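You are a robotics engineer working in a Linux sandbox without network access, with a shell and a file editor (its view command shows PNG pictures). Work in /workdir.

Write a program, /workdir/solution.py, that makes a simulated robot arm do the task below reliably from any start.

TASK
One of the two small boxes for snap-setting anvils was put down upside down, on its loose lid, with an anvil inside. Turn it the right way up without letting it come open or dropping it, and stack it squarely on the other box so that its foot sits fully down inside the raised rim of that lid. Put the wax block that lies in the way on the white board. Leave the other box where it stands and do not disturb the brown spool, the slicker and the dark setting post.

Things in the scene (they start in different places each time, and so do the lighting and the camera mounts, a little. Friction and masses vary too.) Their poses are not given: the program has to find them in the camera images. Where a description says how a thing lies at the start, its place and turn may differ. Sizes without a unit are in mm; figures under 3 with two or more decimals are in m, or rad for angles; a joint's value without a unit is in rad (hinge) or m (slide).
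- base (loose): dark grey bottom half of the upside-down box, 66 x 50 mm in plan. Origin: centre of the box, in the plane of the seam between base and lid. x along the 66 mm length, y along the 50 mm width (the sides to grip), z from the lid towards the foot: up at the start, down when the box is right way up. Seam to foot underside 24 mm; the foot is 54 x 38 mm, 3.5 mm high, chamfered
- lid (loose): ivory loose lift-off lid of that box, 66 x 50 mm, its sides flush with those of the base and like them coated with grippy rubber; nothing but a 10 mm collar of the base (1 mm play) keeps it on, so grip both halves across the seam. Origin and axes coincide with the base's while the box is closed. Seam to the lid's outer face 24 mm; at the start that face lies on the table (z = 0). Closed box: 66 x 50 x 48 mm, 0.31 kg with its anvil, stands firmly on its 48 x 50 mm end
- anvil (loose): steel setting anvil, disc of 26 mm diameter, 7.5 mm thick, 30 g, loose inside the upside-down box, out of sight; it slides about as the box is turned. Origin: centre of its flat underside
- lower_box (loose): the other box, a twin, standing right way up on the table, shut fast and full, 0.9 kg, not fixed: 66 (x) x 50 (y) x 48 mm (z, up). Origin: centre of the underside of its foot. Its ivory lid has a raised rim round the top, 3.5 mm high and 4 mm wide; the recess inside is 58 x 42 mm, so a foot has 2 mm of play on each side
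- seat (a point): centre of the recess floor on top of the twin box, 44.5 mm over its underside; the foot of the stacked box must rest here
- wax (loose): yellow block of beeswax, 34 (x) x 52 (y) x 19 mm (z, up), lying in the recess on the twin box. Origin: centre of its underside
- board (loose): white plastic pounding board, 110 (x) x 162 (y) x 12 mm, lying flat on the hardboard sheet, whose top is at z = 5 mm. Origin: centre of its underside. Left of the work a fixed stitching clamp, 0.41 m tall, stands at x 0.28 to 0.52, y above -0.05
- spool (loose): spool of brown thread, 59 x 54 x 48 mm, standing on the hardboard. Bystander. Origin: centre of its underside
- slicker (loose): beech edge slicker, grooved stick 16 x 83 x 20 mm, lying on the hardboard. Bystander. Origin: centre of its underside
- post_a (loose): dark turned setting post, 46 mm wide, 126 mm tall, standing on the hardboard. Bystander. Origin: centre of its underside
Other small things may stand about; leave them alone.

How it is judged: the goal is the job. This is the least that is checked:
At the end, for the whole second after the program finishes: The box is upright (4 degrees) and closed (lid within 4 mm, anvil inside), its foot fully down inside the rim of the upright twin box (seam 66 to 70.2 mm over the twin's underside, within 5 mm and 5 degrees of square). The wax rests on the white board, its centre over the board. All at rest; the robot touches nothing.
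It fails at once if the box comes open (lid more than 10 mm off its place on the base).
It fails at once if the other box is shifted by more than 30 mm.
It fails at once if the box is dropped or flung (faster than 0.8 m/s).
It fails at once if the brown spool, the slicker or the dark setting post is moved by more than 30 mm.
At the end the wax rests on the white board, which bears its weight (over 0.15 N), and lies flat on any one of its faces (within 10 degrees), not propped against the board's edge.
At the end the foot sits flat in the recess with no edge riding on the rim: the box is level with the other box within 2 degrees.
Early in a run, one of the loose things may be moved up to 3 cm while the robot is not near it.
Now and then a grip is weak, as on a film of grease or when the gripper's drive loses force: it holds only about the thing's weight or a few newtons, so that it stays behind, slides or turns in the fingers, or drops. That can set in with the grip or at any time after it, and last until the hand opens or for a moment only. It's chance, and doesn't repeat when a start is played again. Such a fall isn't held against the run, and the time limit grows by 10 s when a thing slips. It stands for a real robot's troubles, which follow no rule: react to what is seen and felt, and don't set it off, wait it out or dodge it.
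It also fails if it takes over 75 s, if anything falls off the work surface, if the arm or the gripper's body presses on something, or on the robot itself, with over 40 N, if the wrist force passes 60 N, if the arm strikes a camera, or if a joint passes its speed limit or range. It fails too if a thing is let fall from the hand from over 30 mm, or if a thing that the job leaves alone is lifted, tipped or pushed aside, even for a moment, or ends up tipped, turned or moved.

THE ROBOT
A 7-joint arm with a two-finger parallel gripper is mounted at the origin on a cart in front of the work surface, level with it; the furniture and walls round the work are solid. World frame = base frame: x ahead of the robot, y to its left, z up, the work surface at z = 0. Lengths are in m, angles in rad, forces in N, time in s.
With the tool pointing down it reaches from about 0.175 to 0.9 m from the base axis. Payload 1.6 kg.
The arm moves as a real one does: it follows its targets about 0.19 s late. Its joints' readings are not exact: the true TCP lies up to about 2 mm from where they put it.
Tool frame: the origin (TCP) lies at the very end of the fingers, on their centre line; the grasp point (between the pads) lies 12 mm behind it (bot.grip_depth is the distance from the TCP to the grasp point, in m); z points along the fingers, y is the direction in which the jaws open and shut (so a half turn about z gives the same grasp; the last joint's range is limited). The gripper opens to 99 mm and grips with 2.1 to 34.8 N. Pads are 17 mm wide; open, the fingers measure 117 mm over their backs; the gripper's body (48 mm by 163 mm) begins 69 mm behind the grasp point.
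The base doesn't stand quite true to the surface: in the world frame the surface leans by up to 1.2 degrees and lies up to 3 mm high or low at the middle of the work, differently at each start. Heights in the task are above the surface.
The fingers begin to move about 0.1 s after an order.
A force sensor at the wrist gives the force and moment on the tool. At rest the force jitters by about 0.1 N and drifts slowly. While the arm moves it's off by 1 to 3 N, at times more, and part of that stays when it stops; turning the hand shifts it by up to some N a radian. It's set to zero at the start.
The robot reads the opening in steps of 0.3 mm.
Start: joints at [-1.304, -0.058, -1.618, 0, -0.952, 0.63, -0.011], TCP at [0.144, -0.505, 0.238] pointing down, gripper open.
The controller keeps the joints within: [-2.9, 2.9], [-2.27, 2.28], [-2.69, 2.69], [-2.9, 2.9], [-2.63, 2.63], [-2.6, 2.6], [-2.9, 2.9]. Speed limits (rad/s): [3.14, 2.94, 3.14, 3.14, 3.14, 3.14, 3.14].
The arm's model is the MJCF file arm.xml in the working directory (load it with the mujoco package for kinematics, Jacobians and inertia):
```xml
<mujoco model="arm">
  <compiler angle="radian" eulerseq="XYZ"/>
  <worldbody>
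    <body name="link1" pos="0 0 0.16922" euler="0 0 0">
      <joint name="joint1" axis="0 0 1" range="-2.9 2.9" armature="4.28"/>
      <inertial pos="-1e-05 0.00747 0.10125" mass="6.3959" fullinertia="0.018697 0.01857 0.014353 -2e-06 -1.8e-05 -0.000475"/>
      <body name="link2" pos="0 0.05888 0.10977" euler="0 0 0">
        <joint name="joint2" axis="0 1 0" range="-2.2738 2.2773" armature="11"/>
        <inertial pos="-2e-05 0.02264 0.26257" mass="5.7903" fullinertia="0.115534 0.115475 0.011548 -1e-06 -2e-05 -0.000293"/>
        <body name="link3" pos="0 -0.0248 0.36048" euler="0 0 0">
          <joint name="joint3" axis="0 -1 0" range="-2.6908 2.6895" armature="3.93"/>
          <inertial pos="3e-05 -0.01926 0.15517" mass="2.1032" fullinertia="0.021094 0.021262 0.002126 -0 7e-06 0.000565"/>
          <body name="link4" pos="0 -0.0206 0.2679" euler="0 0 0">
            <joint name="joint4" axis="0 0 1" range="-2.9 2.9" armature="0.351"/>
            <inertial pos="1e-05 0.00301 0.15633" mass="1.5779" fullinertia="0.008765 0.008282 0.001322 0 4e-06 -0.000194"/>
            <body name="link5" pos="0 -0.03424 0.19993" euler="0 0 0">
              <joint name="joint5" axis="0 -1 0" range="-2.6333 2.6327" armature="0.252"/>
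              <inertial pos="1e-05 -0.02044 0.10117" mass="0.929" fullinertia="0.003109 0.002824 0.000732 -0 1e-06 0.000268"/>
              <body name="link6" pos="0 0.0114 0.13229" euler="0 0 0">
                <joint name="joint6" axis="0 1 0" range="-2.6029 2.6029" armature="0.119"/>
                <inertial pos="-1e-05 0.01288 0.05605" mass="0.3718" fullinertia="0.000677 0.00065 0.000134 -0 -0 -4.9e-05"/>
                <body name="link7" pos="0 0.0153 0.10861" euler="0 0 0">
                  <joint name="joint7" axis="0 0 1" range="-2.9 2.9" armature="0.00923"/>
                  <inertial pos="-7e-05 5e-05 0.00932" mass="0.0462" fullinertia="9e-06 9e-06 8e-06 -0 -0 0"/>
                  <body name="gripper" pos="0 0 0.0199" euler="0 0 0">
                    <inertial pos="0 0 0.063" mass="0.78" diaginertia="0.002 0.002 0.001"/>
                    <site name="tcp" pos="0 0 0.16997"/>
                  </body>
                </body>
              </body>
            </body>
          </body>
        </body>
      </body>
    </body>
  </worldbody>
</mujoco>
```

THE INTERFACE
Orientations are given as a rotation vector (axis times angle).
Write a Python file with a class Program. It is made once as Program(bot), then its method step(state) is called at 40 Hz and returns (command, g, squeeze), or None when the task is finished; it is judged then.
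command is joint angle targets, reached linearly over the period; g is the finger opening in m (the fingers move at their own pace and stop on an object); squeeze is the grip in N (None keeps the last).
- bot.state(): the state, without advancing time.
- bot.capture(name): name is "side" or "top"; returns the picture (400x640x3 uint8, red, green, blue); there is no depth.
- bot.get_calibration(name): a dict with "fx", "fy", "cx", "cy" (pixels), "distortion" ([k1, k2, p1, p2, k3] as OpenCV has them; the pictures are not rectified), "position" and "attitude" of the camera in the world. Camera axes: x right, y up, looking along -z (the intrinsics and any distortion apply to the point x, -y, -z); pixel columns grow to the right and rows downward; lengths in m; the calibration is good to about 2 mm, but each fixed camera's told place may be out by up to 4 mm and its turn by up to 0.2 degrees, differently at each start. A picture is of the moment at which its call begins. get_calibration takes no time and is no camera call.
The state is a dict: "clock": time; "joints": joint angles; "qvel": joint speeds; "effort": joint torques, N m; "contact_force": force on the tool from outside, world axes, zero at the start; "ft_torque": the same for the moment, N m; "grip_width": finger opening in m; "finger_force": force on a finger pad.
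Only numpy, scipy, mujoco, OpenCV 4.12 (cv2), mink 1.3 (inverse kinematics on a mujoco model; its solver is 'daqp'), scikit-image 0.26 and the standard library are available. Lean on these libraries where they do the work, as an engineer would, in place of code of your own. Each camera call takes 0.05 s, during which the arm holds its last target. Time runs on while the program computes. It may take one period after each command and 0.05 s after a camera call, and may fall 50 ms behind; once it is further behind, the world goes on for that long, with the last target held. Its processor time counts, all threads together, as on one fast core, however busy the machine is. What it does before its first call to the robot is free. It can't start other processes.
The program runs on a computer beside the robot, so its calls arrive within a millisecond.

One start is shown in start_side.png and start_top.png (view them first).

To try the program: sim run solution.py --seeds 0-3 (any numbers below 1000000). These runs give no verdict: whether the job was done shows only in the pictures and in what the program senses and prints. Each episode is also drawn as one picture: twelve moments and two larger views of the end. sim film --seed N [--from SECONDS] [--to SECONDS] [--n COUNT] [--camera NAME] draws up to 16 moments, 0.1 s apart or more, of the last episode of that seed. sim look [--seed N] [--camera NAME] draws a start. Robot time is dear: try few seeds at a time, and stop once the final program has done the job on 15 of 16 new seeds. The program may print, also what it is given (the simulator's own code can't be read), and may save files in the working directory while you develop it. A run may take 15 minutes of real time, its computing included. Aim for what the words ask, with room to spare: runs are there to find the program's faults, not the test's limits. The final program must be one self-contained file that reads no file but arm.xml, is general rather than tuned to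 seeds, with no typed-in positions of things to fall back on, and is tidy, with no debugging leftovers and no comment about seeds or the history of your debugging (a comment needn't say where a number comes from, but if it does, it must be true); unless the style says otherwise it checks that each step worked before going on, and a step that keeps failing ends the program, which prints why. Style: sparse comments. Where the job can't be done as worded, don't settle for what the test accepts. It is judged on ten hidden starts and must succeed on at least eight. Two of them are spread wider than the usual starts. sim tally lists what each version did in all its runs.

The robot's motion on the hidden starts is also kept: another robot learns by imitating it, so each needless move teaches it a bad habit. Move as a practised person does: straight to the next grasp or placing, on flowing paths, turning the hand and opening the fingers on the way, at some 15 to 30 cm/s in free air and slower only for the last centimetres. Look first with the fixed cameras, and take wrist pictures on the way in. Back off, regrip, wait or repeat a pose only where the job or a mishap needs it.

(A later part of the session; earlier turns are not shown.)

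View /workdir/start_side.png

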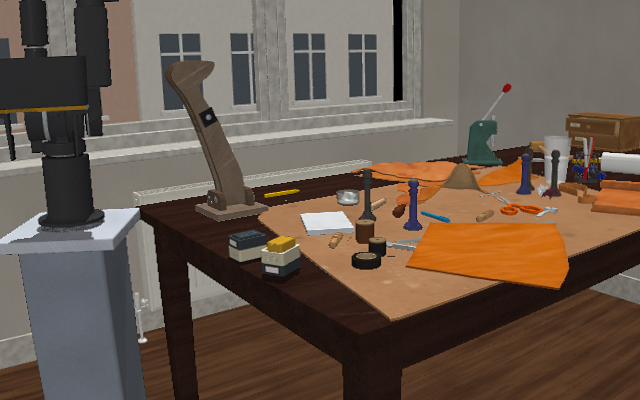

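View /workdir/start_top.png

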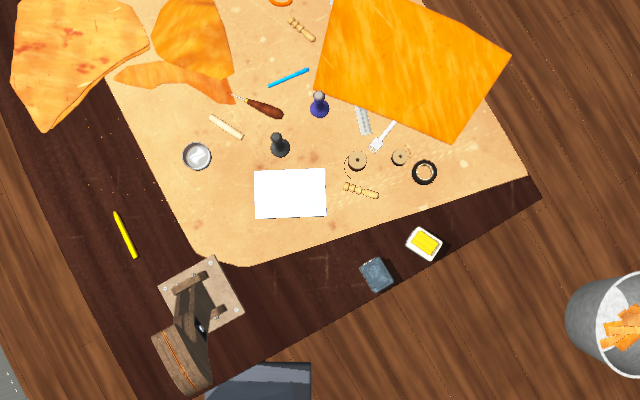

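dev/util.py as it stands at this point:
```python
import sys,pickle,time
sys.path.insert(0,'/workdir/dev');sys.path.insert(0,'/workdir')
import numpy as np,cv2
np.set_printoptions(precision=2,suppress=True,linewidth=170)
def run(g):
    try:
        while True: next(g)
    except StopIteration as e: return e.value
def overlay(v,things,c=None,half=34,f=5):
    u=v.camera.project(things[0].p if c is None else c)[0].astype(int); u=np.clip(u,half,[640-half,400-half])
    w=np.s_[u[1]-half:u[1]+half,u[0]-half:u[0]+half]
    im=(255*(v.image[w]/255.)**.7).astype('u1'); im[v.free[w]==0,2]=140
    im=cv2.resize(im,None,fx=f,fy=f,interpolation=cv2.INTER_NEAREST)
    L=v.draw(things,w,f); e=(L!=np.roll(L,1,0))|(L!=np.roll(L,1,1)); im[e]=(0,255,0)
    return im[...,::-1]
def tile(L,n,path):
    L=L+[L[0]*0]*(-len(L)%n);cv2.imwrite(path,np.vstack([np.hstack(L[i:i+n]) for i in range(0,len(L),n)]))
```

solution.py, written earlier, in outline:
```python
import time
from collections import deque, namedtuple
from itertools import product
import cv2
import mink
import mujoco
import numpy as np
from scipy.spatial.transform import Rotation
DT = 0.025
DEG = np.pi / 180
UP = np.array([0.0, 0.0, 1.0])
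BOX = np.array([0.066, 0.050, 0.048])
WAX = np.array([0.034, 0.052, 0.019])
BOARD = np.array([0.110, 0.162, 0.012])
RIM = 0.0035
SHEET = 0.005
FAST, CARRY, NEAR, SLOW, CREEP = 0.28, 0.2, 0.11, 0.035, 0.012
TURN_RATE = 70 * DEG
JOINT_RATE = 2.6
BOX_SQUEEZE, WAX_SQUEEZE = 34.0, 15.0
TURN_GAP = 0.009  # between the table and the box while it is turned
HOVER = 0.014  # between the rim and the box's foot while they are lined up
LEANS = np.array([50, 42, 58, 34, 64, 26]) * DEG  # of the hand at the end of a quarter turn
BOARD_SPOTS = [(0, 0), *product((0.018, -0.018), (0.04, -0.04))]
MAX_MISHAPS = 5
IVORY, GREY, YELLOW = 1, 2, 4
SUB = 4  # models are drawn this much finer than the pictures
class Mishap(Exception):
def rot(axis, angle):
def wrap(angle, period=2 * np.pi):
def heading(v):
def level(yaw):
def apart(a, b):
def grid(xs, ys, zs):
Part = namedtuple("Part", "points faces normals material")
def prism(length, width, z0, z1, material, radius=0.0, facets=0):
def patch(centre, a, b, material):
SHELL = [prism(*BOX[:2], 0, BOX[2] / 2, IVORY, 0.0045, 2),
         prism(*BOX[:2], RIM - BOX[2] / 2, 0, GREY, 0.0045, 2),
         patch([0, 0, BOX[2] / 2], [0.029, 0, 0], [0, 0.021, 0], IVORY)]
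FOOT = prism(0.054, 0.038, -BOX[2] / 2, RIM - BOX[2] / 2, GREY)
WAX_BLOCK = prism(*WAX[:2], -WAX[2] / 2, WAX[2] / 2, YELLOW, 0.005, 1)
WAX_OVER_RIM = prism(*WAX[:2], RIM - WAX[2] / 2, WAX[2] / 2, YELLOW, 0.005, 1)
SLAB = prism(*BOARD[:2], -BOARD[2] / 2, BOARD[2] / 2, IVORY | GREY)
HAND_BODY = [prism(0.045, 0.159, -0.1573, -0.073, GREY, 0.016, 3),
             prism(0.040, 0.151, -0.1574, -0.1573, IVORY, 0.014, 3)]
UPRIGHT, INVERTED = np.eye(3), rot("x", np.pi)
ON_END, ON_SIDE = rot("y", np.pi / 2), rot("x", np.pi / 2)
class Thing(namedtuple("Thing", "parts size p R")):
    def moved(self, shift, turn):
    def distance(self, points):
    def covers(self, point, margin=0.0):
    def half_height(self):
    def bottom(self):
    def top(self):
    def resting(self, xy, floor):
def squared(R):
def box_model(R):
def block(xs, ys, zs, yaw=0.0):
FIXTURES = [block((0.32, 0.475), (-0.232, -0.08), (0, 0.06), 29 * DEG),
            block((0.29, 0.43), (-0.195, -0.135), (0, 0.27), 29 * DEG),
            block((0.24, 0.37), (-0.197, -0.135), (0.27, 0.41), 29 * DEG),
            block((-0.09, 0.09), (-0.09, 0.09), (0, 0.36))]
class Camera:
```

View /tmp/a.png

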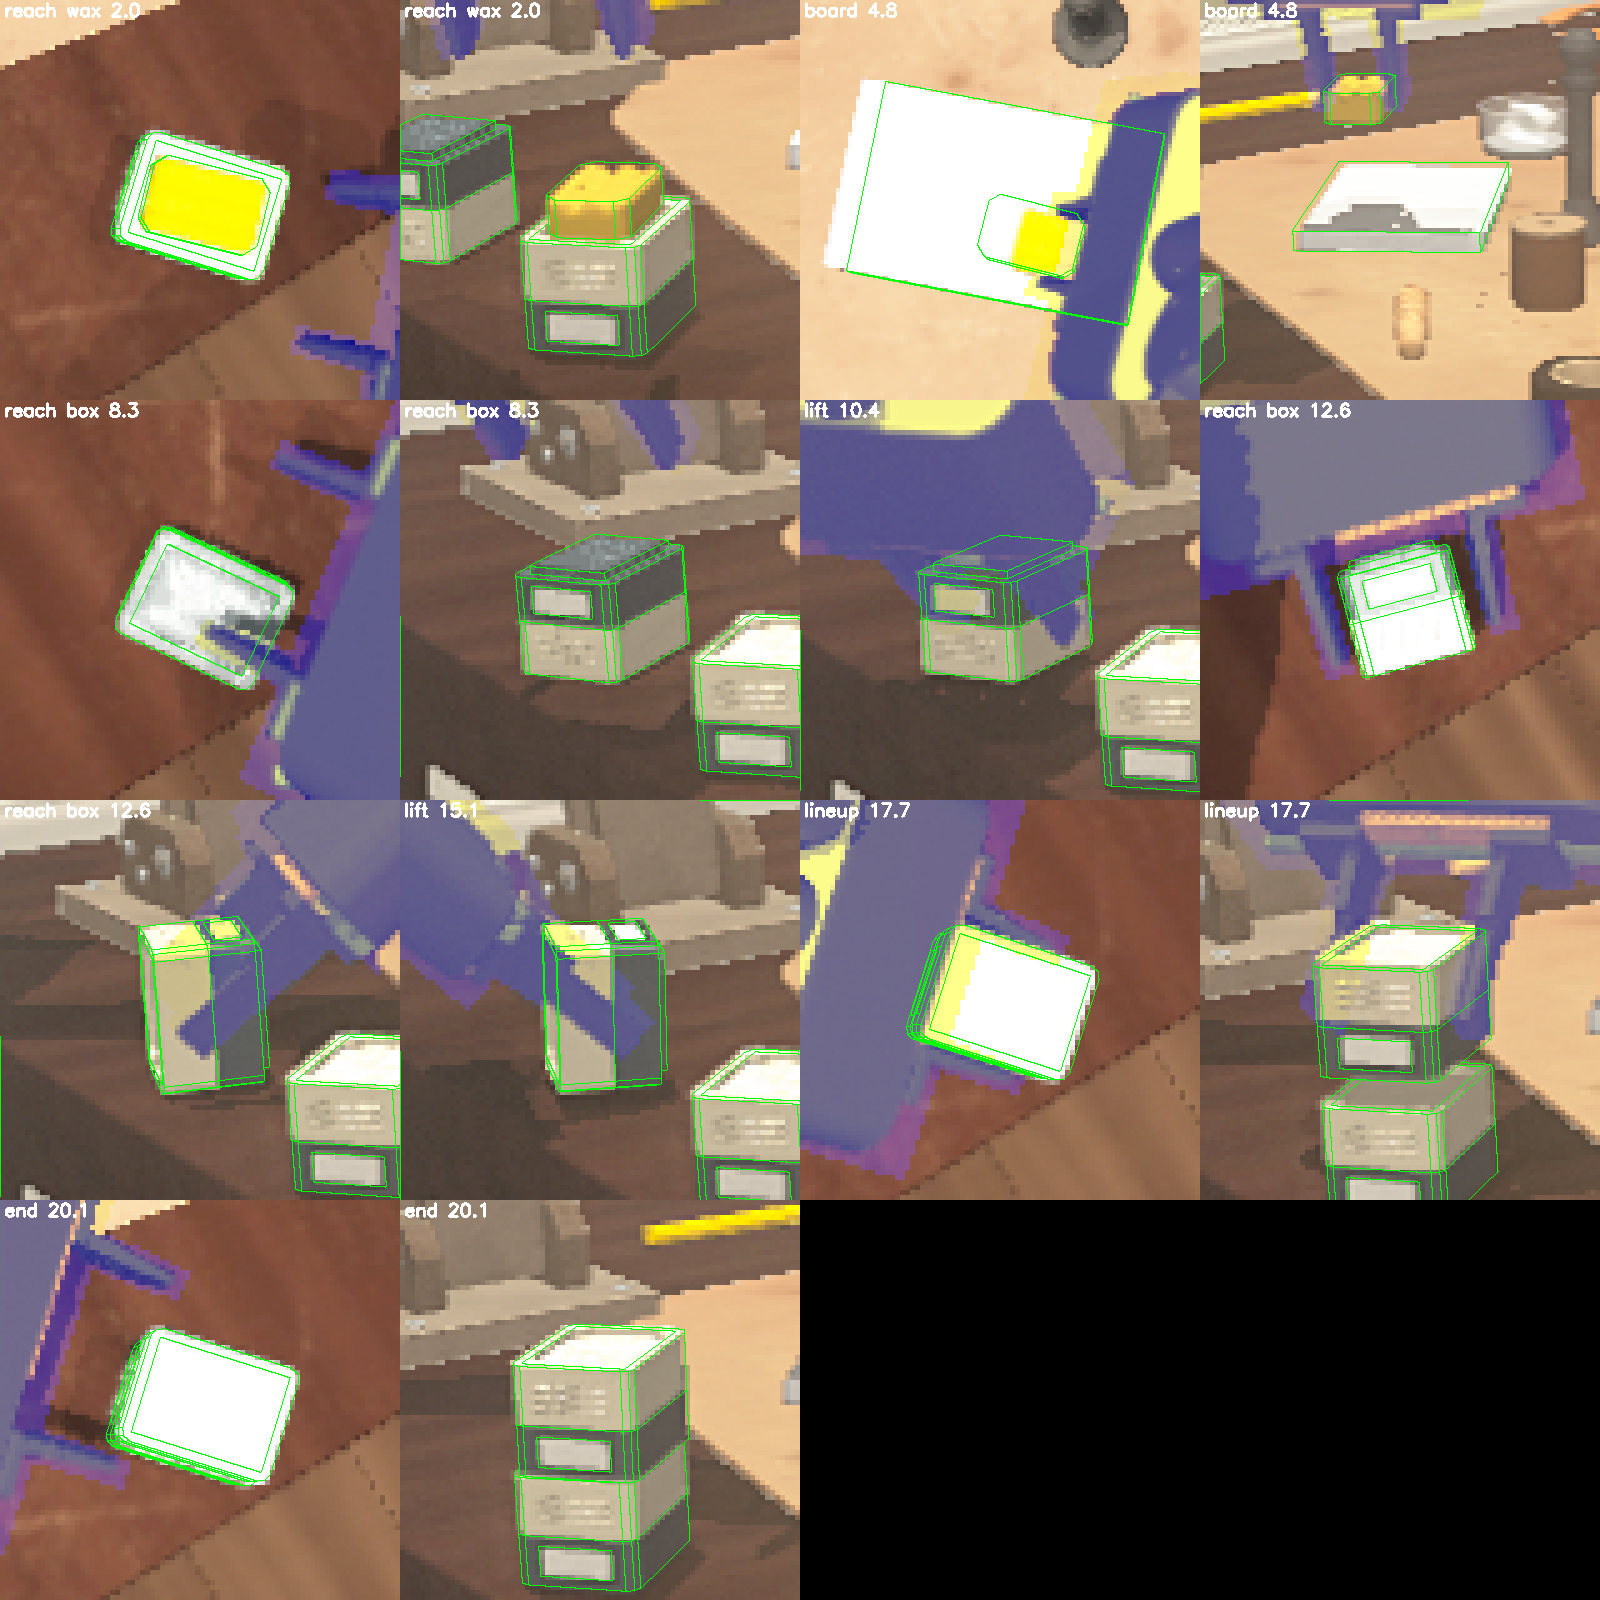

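```bash
cd /workdir; python dev/calchk.py 488061 516017 501075 496050; cat > dev/hold.py <<'E'
from util import *
from solution import *
K=Kinematics(mujoco.MjModel.from_xml_path('/workdir/arm.xml'),.0115)
for tag in sys.argv[1:]:
  log,shots=pickle.load(open(f'/workdir/dev/run_{tag}.pkl','rb'));print(tag,[(round(l[0]['clock'],2),round(l[0]['finger_force'])) for l in log if 0<l[0]['finger_force']<33 and abs(l[0]['finger_force']-15)>.01])
  for what,t,views,sc in shots:
    if what in('lift','lineup','reach box'):
        p,R=K.hand(views[-1].joints);b=sc['box'];u=np.cross(R[:,1],UP)
        f=run(fit(views,b,[slide(u,.005),slide(UP,.005),swivel(R[:,1],.05)],[sc['twin']]))
        print('  ',what,round(t,1),'box-hand in tool',(f.p-p)@R*1e3,'world',(f.p-p)*1e3,'pitch',round(Rotation.from_matrix(f.R@b.R.T).as_rotvec()@R[:,1]/DEG,1))
E
python dev/hold.py 510195 488061 516017 501075 496050
```

```text
488061
reach wax 2.3 [-0.05 -0.01 -0.01] [-0.04 -0.   -0.02] board [ 669.98 -107.84   11.  ]
board 4.8 [-1.41  0.13 -0.17] [ 0.46 -0.02  0.03] board [642.53 -94.58  12.77]
reach box 8.2 [-0.86  2.9  -0.07] [ 1.39 -0.08  0.04] board [642.53 -94.58  12.77]
lift 10.0 [ 1.16 -0.2  -0.53] board [642.53 -94.58  12.77]
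reach box 11.9 [-2.99  1.9  -0.35] [ 0.09 -0.49 -2.06] board [642.53 -94.58  12.77]
lift 14.3 [2.07 0.14 1.18] board [642.53 -94.58  12.77]
lineup 17.2 [-2.17  1.49 -0.25] [-1.4  -0.16 -1.1 ] board [642.53 -94.58  12.77]
end 19.4 [-2.22  1.43 -0.26] [-1.59 -0.09 -0.86] board [642.53 -94.58  12.77]
516017
reach wax 2.1 [-0.01  0.01 -0.  ] [ 0.18 -0.03 -0.07] board [ 710.11 -123.98   11.  ]
board 5.0 [-0.04  0.39 -0.  ] [0.91 0.13 0.8 ] board [ 732.23 -123.78   14.8 ]
reach box 8.4 [-0.56  0.07 -0.05] [ 0.5  -0.16 -0.43] board [ 732.23 -123.78   14.8 ]
lift 10.2 [-0.56  0.07 -0.05] [ 0.5  -0.16 -0.43] board [ 732.23 -123.78   14.8 ]
survey 11.5 [-0.79  0.21 -0.07] [ 0.68 -0.15 -0.33] board [ 732.28 -123.56   15.44]
reach box 11.9 [-0.75  0.3  -0.07] [ 0.72 -0.16 -0.35] board [ 732.28 -123.56   15.44]
lift 12.9 [ 0.58 -0.13 -0.3 ] board [ 732.28 -123.56   15.44]
reach box 15.4 [1.   1.62 0.11] [2.39 0.01 0.85] board [ 732.28 -123.56   15.44]
lift 17.3 [1.   1.62 0.11] [2.39 0.01 0.85] board [ 732.28 -123.56   15.44]
survey 18.6 [-0.91  0.24 -0.09] [ 0.4  -0.08 -0.16] board [ 732.36 -123.68   15.54]
reach box 18.8 [-0.91  0.26 -0.09] [ 0.27 -0.05 -0.08] board [ 732.36 -123.68   15.54]
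lift 19.9 [ 0.4  -0.05 -0.06] board [ 732.36 -123.68   15.54]
lineup 22.3 [1.62 2.08 0.17] [1.93 0.09 0.99] board [ 732.36 -123.68   15.54]
end 24.6 [1.9  2.7  0.21] [ 1.95 -0.07  0.41] board [ 732.36 -123.68   15.54]
501075
reach wax 2.3 [-0.05 -0.04 -0.  ] [-0.15  0.01 -0.04] board [ 640.57 -149.4    11.  ]
board 4.5 [-0.24  0.36 -0.03] [-0.55  0.05  0.01] board [ 623.32 -154.46   12.24]
reach box 7.1 [ 0.25  5.43 -0.03] [-0.31 -0.16 -0.85] board [ 623.32 -154.46   12.24]
lift 9.0 [ 0.09 -0.04 -0.14] board [ 623.32 -154.46   12.24]
reach box 10.9 [-1.46  1.69 -0.18] [ 0.11 -0.23 -1.01] board [ 623.32 -154.46   12.24]
lift 13.2 [-1.46  1.69 -0.18] [ 0.11 -0.23 -1.01] board [ 623.32 -154.46   12.24]
survey 14.7 [-5.56  8.67 -0.7 ] [0.03 0.04 0.22] board [ 623.32 -154.46   12.24]
reach box 15.0 [-5.43  8.49 -0.68] [0.31 0.01 0.18] board [ 623.32 -154.46   12.24]
lift 15.9 [0.15 0.01 0.11] board [ 623.32 -154.46   12.24]
lineup 18.4 [-1.74  1.11 -0.2 ] [-1.44 -0.16 -1.35] board [ 623.32 -154.46   12.24]
end 20.9 [-1.66  1.12 -0.19] [-1.68 -0.09 -1.11] board [ 623.32 -154.46   12.24]
496050
reach wax 2.0 [0.07 0.06 0.01] [ 0.02 -0.02 -0.07] board [636.49 -91.37  11.  ]
board 4.8 [ 0.54 -1.2   0.08] [ 0.86 -0.45 -1.35] board [648.88 -99.66  13.33]
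reach box 8.3 [1.46 0.74 0.17] [ 0.79 -0.32 -0.91] board [648.88 -99.66  13.33]
lift 10.4 [-0.89 -0.4  -1.72] board [648.88 -99.66  13.33]
reach box 12.6 [1.46 0.03 0.18] [ 2.45 -0.7  -1.72] board [648.88 -99.66  13.33]
lift 15.1 [-2.24 -0.39 -2.11] board [648.88 -99.66  13.33]
lineup 17.7 [1.28 2.73 0.11] [ 1.86 -0.3  -0.49] board [648.88 -99.66  13.33]
end 20.1 [1.14 2.16 0.1 ] [ 2.17 -0.07  0.46] board [648.88 -99.66  13.33]
510195 [(3.25, 14), (3.27, 15), (3.3, 15), (3.33, 15), (3.35, 15), (3.38, 15), (3.4, 15), (3.42, 15), (3.45, 15), (3.48, 15), (3.5, 15), (3.52, 15), (3.55, 15), (3.58, 15), (3.6, 15), (3.62, 15), (3.65, 15), (3.67, 15), (3.7, 15), (3.73, 15), (3.75, 15), (3.77, 15), (3.8, 15), (3.83, 15), (3.85, 15), (3.88, 15), (3.9, 15), (3.92, 15), (3.95, 15), (3.98, 15), (4.0, 15), (4.03, 15), (4.05, 15), (4.08, 15), (4.1, 15), (4.12, 15), (4.15, 15), (4.17, 15), (4.2, 15), (4.22, 15), (4.25, 15), (4.28, 15), (4.3, 15), (4.33, 15), (4.35, 15), (4.38, 15), (4.4, 15), (4.42, 15), (4.45, 15), (4.47, 15), (4.5, 15), (4.53, 15), (4.55, 15), (4.58, 15), (4.6, 15), (4.62, 15), (4.65, 15), (4.67, 15), (4.7, 15), (4.72, 15), (4.75, 15), (4.78, 15), (4.8, 15), (4.83, 15), (4.85, 15), (4.88, 15), (4.9, 15), (4.92, 15), (4.95, 15), (4.97, 15), (5.0, 15), (5.03, 15), (5.05, 15), (5.08, 15), (5.1, 15), (5.12, 15), (5.15, 15), (5.17, 15), (5.2, 15), (5.22, 15), (5.25, 15), (5.28, 15), (5.3, 15), (5.42, 15), (5.45, 15), (5.47, 15), (5.5, 15), (5.53, 15), (5.55, 15), (5.58, 15), (5.6, 15), (5.62, 15), (5.65, 15), (5.67, 15), (5.7, 15), (5.72, 15), (5.75, 15), (5.78, 15), (5.8, 15), (5.83, 15), (5.85, 15), (5.88, 15), (5.9, 15), (5.92, 15), (5.95, 15), (5.97, 15), (6.0, 15), (6.03, 15), (6.05, 15), (6.08, 15), (6.1, 15), (6.12, 15), (6.15, 15), (6.17, 15), (6.2, 15), (6.22, 15), (6.25, 15), (6.28, 15), (6.3, 15), (6.33, 15), (6.35, 15), (6.38, 15), (6.4, 15), (6.42, 15), (6.45, 15), (6.47, 15), (6.5, 15), (6.53, 15), (6.55, 15), (6.58, 15), (6.6, 15), (6.62, 15), (6.65, 15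), (6.67, 15), (6.7, 15), (6.72, 15), (6.75, 15), (6.78, 15), (6.8, 15), (6.83, 15)]
   reach box 8.9 box-hand in tool [-12.11  -3.11 117.63] world [-46.36 -50.29 -96.51] pitch 1.1
   lift 10.8 box-hand in tool [-3.34 -0.    1.61] world [-2.42 -2.78  0.4 ] pitch 0.3
   reach box 12.9 box-hand in tool [-4.13 -3.99  0.64] world [-4.1   1.39 -3.82] pitch 1.4
   lift 15.4 box-hand in tool [-1.27  0.    3.89] world [-2.31 -2.59 -2.16] pitch -0.3
   lineup 18.2 box-hand in tool [-1.09 -1.83  3.22] world [-1.47  2.08 -2.91] pitch 0.1
488061 [(3.3, 14), (3.33, 15), (3.35, 15), (3.38, 15), (3.4, 15), (3.42, 15), (3.45, 15), (3.48, 15), (3.5, 15), (3.52, 15), (3.55, 15), (3.58, 15), (3.6, 15), (3.62, 15), (3.65, 15), (3.67, 15), (3.7, 15), (3.73, 15), (3.75, 15), (3.77, 15), (3.8, 15), (3.83, 15), (3.85, 15), (3.88, 15), (3.9, 15), (3.92, 15), (3.95, 15), (3.98, 15), (4.0, 15), (4.03, 15), (4.05, 15), (4.08, 15), (4.1, 15), (4.12, 15), (4.15, 15), (4.17, 15), (4.2, 15), (4.22, 15), (4.25, 15), (4.28, 15), (4.3, 15), (4.33, 15), (4.35, 15), (4.38, 15), (4.4, 15), (4.42, 15), (4.45, 15), (4.53, 15), (4.55, 15), (4.62, 15), (4.65, 15), (4.67, 15), (4.7, 15), (4.72, 15), (4.75, 15), (4.78, 15), (4.8, 15), (4.83, 15), (4.85, 15), (4.88, 15), (4.9, 15), (4.92, 15), (4.95, 15), (4.97, 15), (5.0, 15), (5.03, 15), (5.05, 15), (5.08, 15), (5.1, 15), (5.12, 15), (5.15, 15), (5.17, 15), (5.2, 15), (5.22, 15), (5.25, 15), (5.28, 15), (5.3, 15), (5.33, 15), (5.35, 15), (5.38, 15), (5.4, 15), (5.42, 15), (5.45, 15), (5.47, 15), (5.5, 15), (5.53, 15), (5.55, 15), (5.58, 15), (5.6, 15), (5.62, 15), (5.65, 15), (5.67, 15), (5.7, 15), (5.72, 15), (5.75, 15), (5.78, 15), (5.8, 15), (5.83, 15), (5.85, 15), (5.88, 15), (5.9, 15), (5.92, 15), (5.95, 15), (5.97, 15), (6.0, 15), (6.03, 15), (6.05, 15), (6.08, 15), (6.1, 15), (6.15, 15), (6.17, 15), (6.2, 15), (6.22, 15), (6.25, 15), (18.12, 0)]
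   reach box 8.2 box-hand in tool [ -8.75   3.75 110.84] world [-46.07 -60.14 -81.47] pitch 1.4
   lift 10.0 box-hand in tool [-0.23  0.    0.29] world [-0.23 -0.27 -0.09] pitch 0.3
   reach box 11.9 box-hand in tool [-11.51  -2.08   1.91] world [ -5.44  -3.27 -10.01] pitch 1.0
   lift 14.3 box-hand in tool [0.9  0.01 0.99] world [ 0.08  0.09 -1.33] pitch 1.0
   lineup 17.2 box-hand in tool [-3.65 -1.58  1.72] world [-1.72  0.78 -3.9 ] pitch 1.0
516017 [(3.08, 14), (3.25, 15), (3.27, 15), (3.3, 15), (3.33, 15), (3.35, 15), (3.38, 15), (3.4, 15), (3.42, 15), (3.45, 15), (3.48, 15), (3.5, 15), (3.52, 15), (3.55, 15), (3.58, 15), (3.6, 15), (3.62, 15), (3.65, 15), (3.67, 15), (3.7, 15), (3.73, 15), (3.75, 15), (3.77, 15), (3.8, 15), (3.83, 15), (3.85, 15), (3.88, 15), (3.9, 15), (3.92, 15), (3.95, 15), (3.98, 15), (4.0, 15), (4.03, 15), (4.05, 15), (4.08, 15), (4.1, 15), (4.12, 15), (4.15, 15), (4.17, 15), (4.2, 15), (4.22, 15), (4.25, 15), (4.28, 15), (4.3, 15), (4.33, 15), (4.35, 15), (4.38, 15), (4.4, 15), (4.42, 15), (4.45, 15), (4.47, 15), (4.5, 15), (4.53, 15), (4.55, 15), (4.58, 15), (4.6, 15), (4.62, 15), (4.65, 15), (4.67, 15), (4.7, 15), (4.78, 15), (4.8, 15), (4.88, 15), (4.9, 15), (4.92, 15), (4.95, 15), (4.97, 15), (5.0, 15), (5.03, 15), (5.05, 15), (5.08, 15), (5.1, 15), (5.12, 15), (5.15, 15), (5.17, 15), (5.2, 15), (5.22, 15), (5.25, 15), (5.28, 15), (5.3, 15), (5.33, 15), (5.35, 15), (5.38, 15), (5.4, 15), (5.42, 15), (5.45, 15), (5.47, 15), (5.5, 15), (5.53, 15), (5.55, 15), (5.58, 15), (5.6, 15), (5.62, 15), (5.65, 15), (5.67, 15), (5.7, 15), (5.72, 15), (5.75, 15), (5.78, 15), (5.8, 15), (5.83, 15), (5.85, 15), (5.88, 15), (5.9, 15), (5.92, 15), (5.95, 15), (5.97, 15), (6.0, 15), (6.03, 15), (6.05, 15), (6.08, 15), (6.1, 15), (6.12, 15), (6.15, 15), (6.17, 15), (6.2, 15), (6.22, 15), (10.1, 20), (10.12, 14), (10.15, 12), (10.18, 12), (10.2, 11), (10.22, 11), (17.3, 19), (17.32, 11), (17.35, 9), (17.38, 8), (17.4, 8), (17.43, 8), (17.45, 8), (17.48, 8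), (17.5, 8), (17.52, 8)]
   reach box 8.4 box-hand in tool [-16.   -28.23  95.81] world [ 11.5   61.93 -79.16] pitch -0.4
   lift 10.2 box-hand in tool [-16.   -28.23  95.81] world [ 11.5   61.93 -79.16] pitch -0.4
   reach box 11.9 box-hand in tool [-2.32 -0.64  2.05] world [-0.54  0.35 -3.1 ] pitch -1.7
   lift 12.9 box-hand in tool [0.73 0.   1.34] world [ 0.86  1.2  -0.4 ] pitch -0.5
   reach box 15.4 box-hand in tool [ 3.08  0.26 -2.11] world [ 3.34  1.61 -0.49] pitch 0.7
   lift 17.3 box-hand in tool [ 3.08  0.26 -2.11] world [ 3.34  1.61 -0.49] pitch 0.7
   reach box 18.8 box-hand in tool [-2.04  0.27  3.17] world [ 0.54 -0.01 -3.74] pitch 0.1
   lift 19.9 box-hand in tool [0.37 0.   0.57] world [ 0.57  0.32 -0.22] pitch -0.7
   lineup 22.3 box-hand in tool [ 1.88  0.22 -0.76] world [ 1.5   0.99 -0.95] pitch -0.4
501075 [(3.25, 13), (5.38, 15), (5.4, 15), (5.42, 15), (5.45, 15), (5.47, 15), (5.5, 15), (13.2, 19), (13.22, 12), (13.25, 11)]
   reach box 7.1 box-hand in tool [-10.49  -6.56 115.01] world [ -34.74  -43.71 -101.31] pitch 1.4
   lift 9.0 box-hand in tool [-2.73 -0.    0.48] world [-1.44 -2.26  0.69] pitch 1.5
   reach box 10.9 box-hand in tool [-8.24 -2.47  1.61] world [-3.26 -0.56 -8.1 ] pitch 0.6
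   lift 13.2 box-hand in tool [-8.24 -2.47  1.61] world [-3.26 -0.56 -8.1 ] pitch 0.6
   reach box 15.0 box-hand in tool [ 2.13 -0.84  4.89] world [-1.13 -0.21 -5.27] pitch -0.2
   lift 15.9 box-hand in tool [-2.28 -0.   -0.87] world [-0.84 -1.26  1.91] pitch 2.8
   lineup 18.4 box-hand in tool [-4.38 -2.59  1.05] world [-2.96 -0.1  -4.27] pitch 1.1
496050 [(3.0, 0), (3.02, 14), (3.05, 15), (3.08, 15), (3.1, 15), (3.12, 15), (3.15, 15), (6.22, 15), (6.25, 15), (6.28, 15), (6.3, 15), (6.33, 15), (6.35, 15), (14.38, 1)]
   reach box 8.3 box-hand in tool [-24.24 -21.76  97.8 ] world [ -2.46  45.67 -92.38] pitch -0.7
   lift 10.4 box-hand in tool [-2.32 -0.   -2.17] world [-1.48 -2.8   0.25] pitch -1.0
   reach box 12.6 box-hand in tool [ 6.54 -2.69 -0.75] world [ 4.05  3.71 -4.51] pitch -0.2
   lift 15.1 box-hand in tool [-0.97  0.01  0.62] world [-0.24 -0.05 -1.13] pitch -0.9
   lineup 17.7 box-hand in tool [5.04 0.05 3.21] world [ 0.59  1.49 -5.75] pitch -3.4
```

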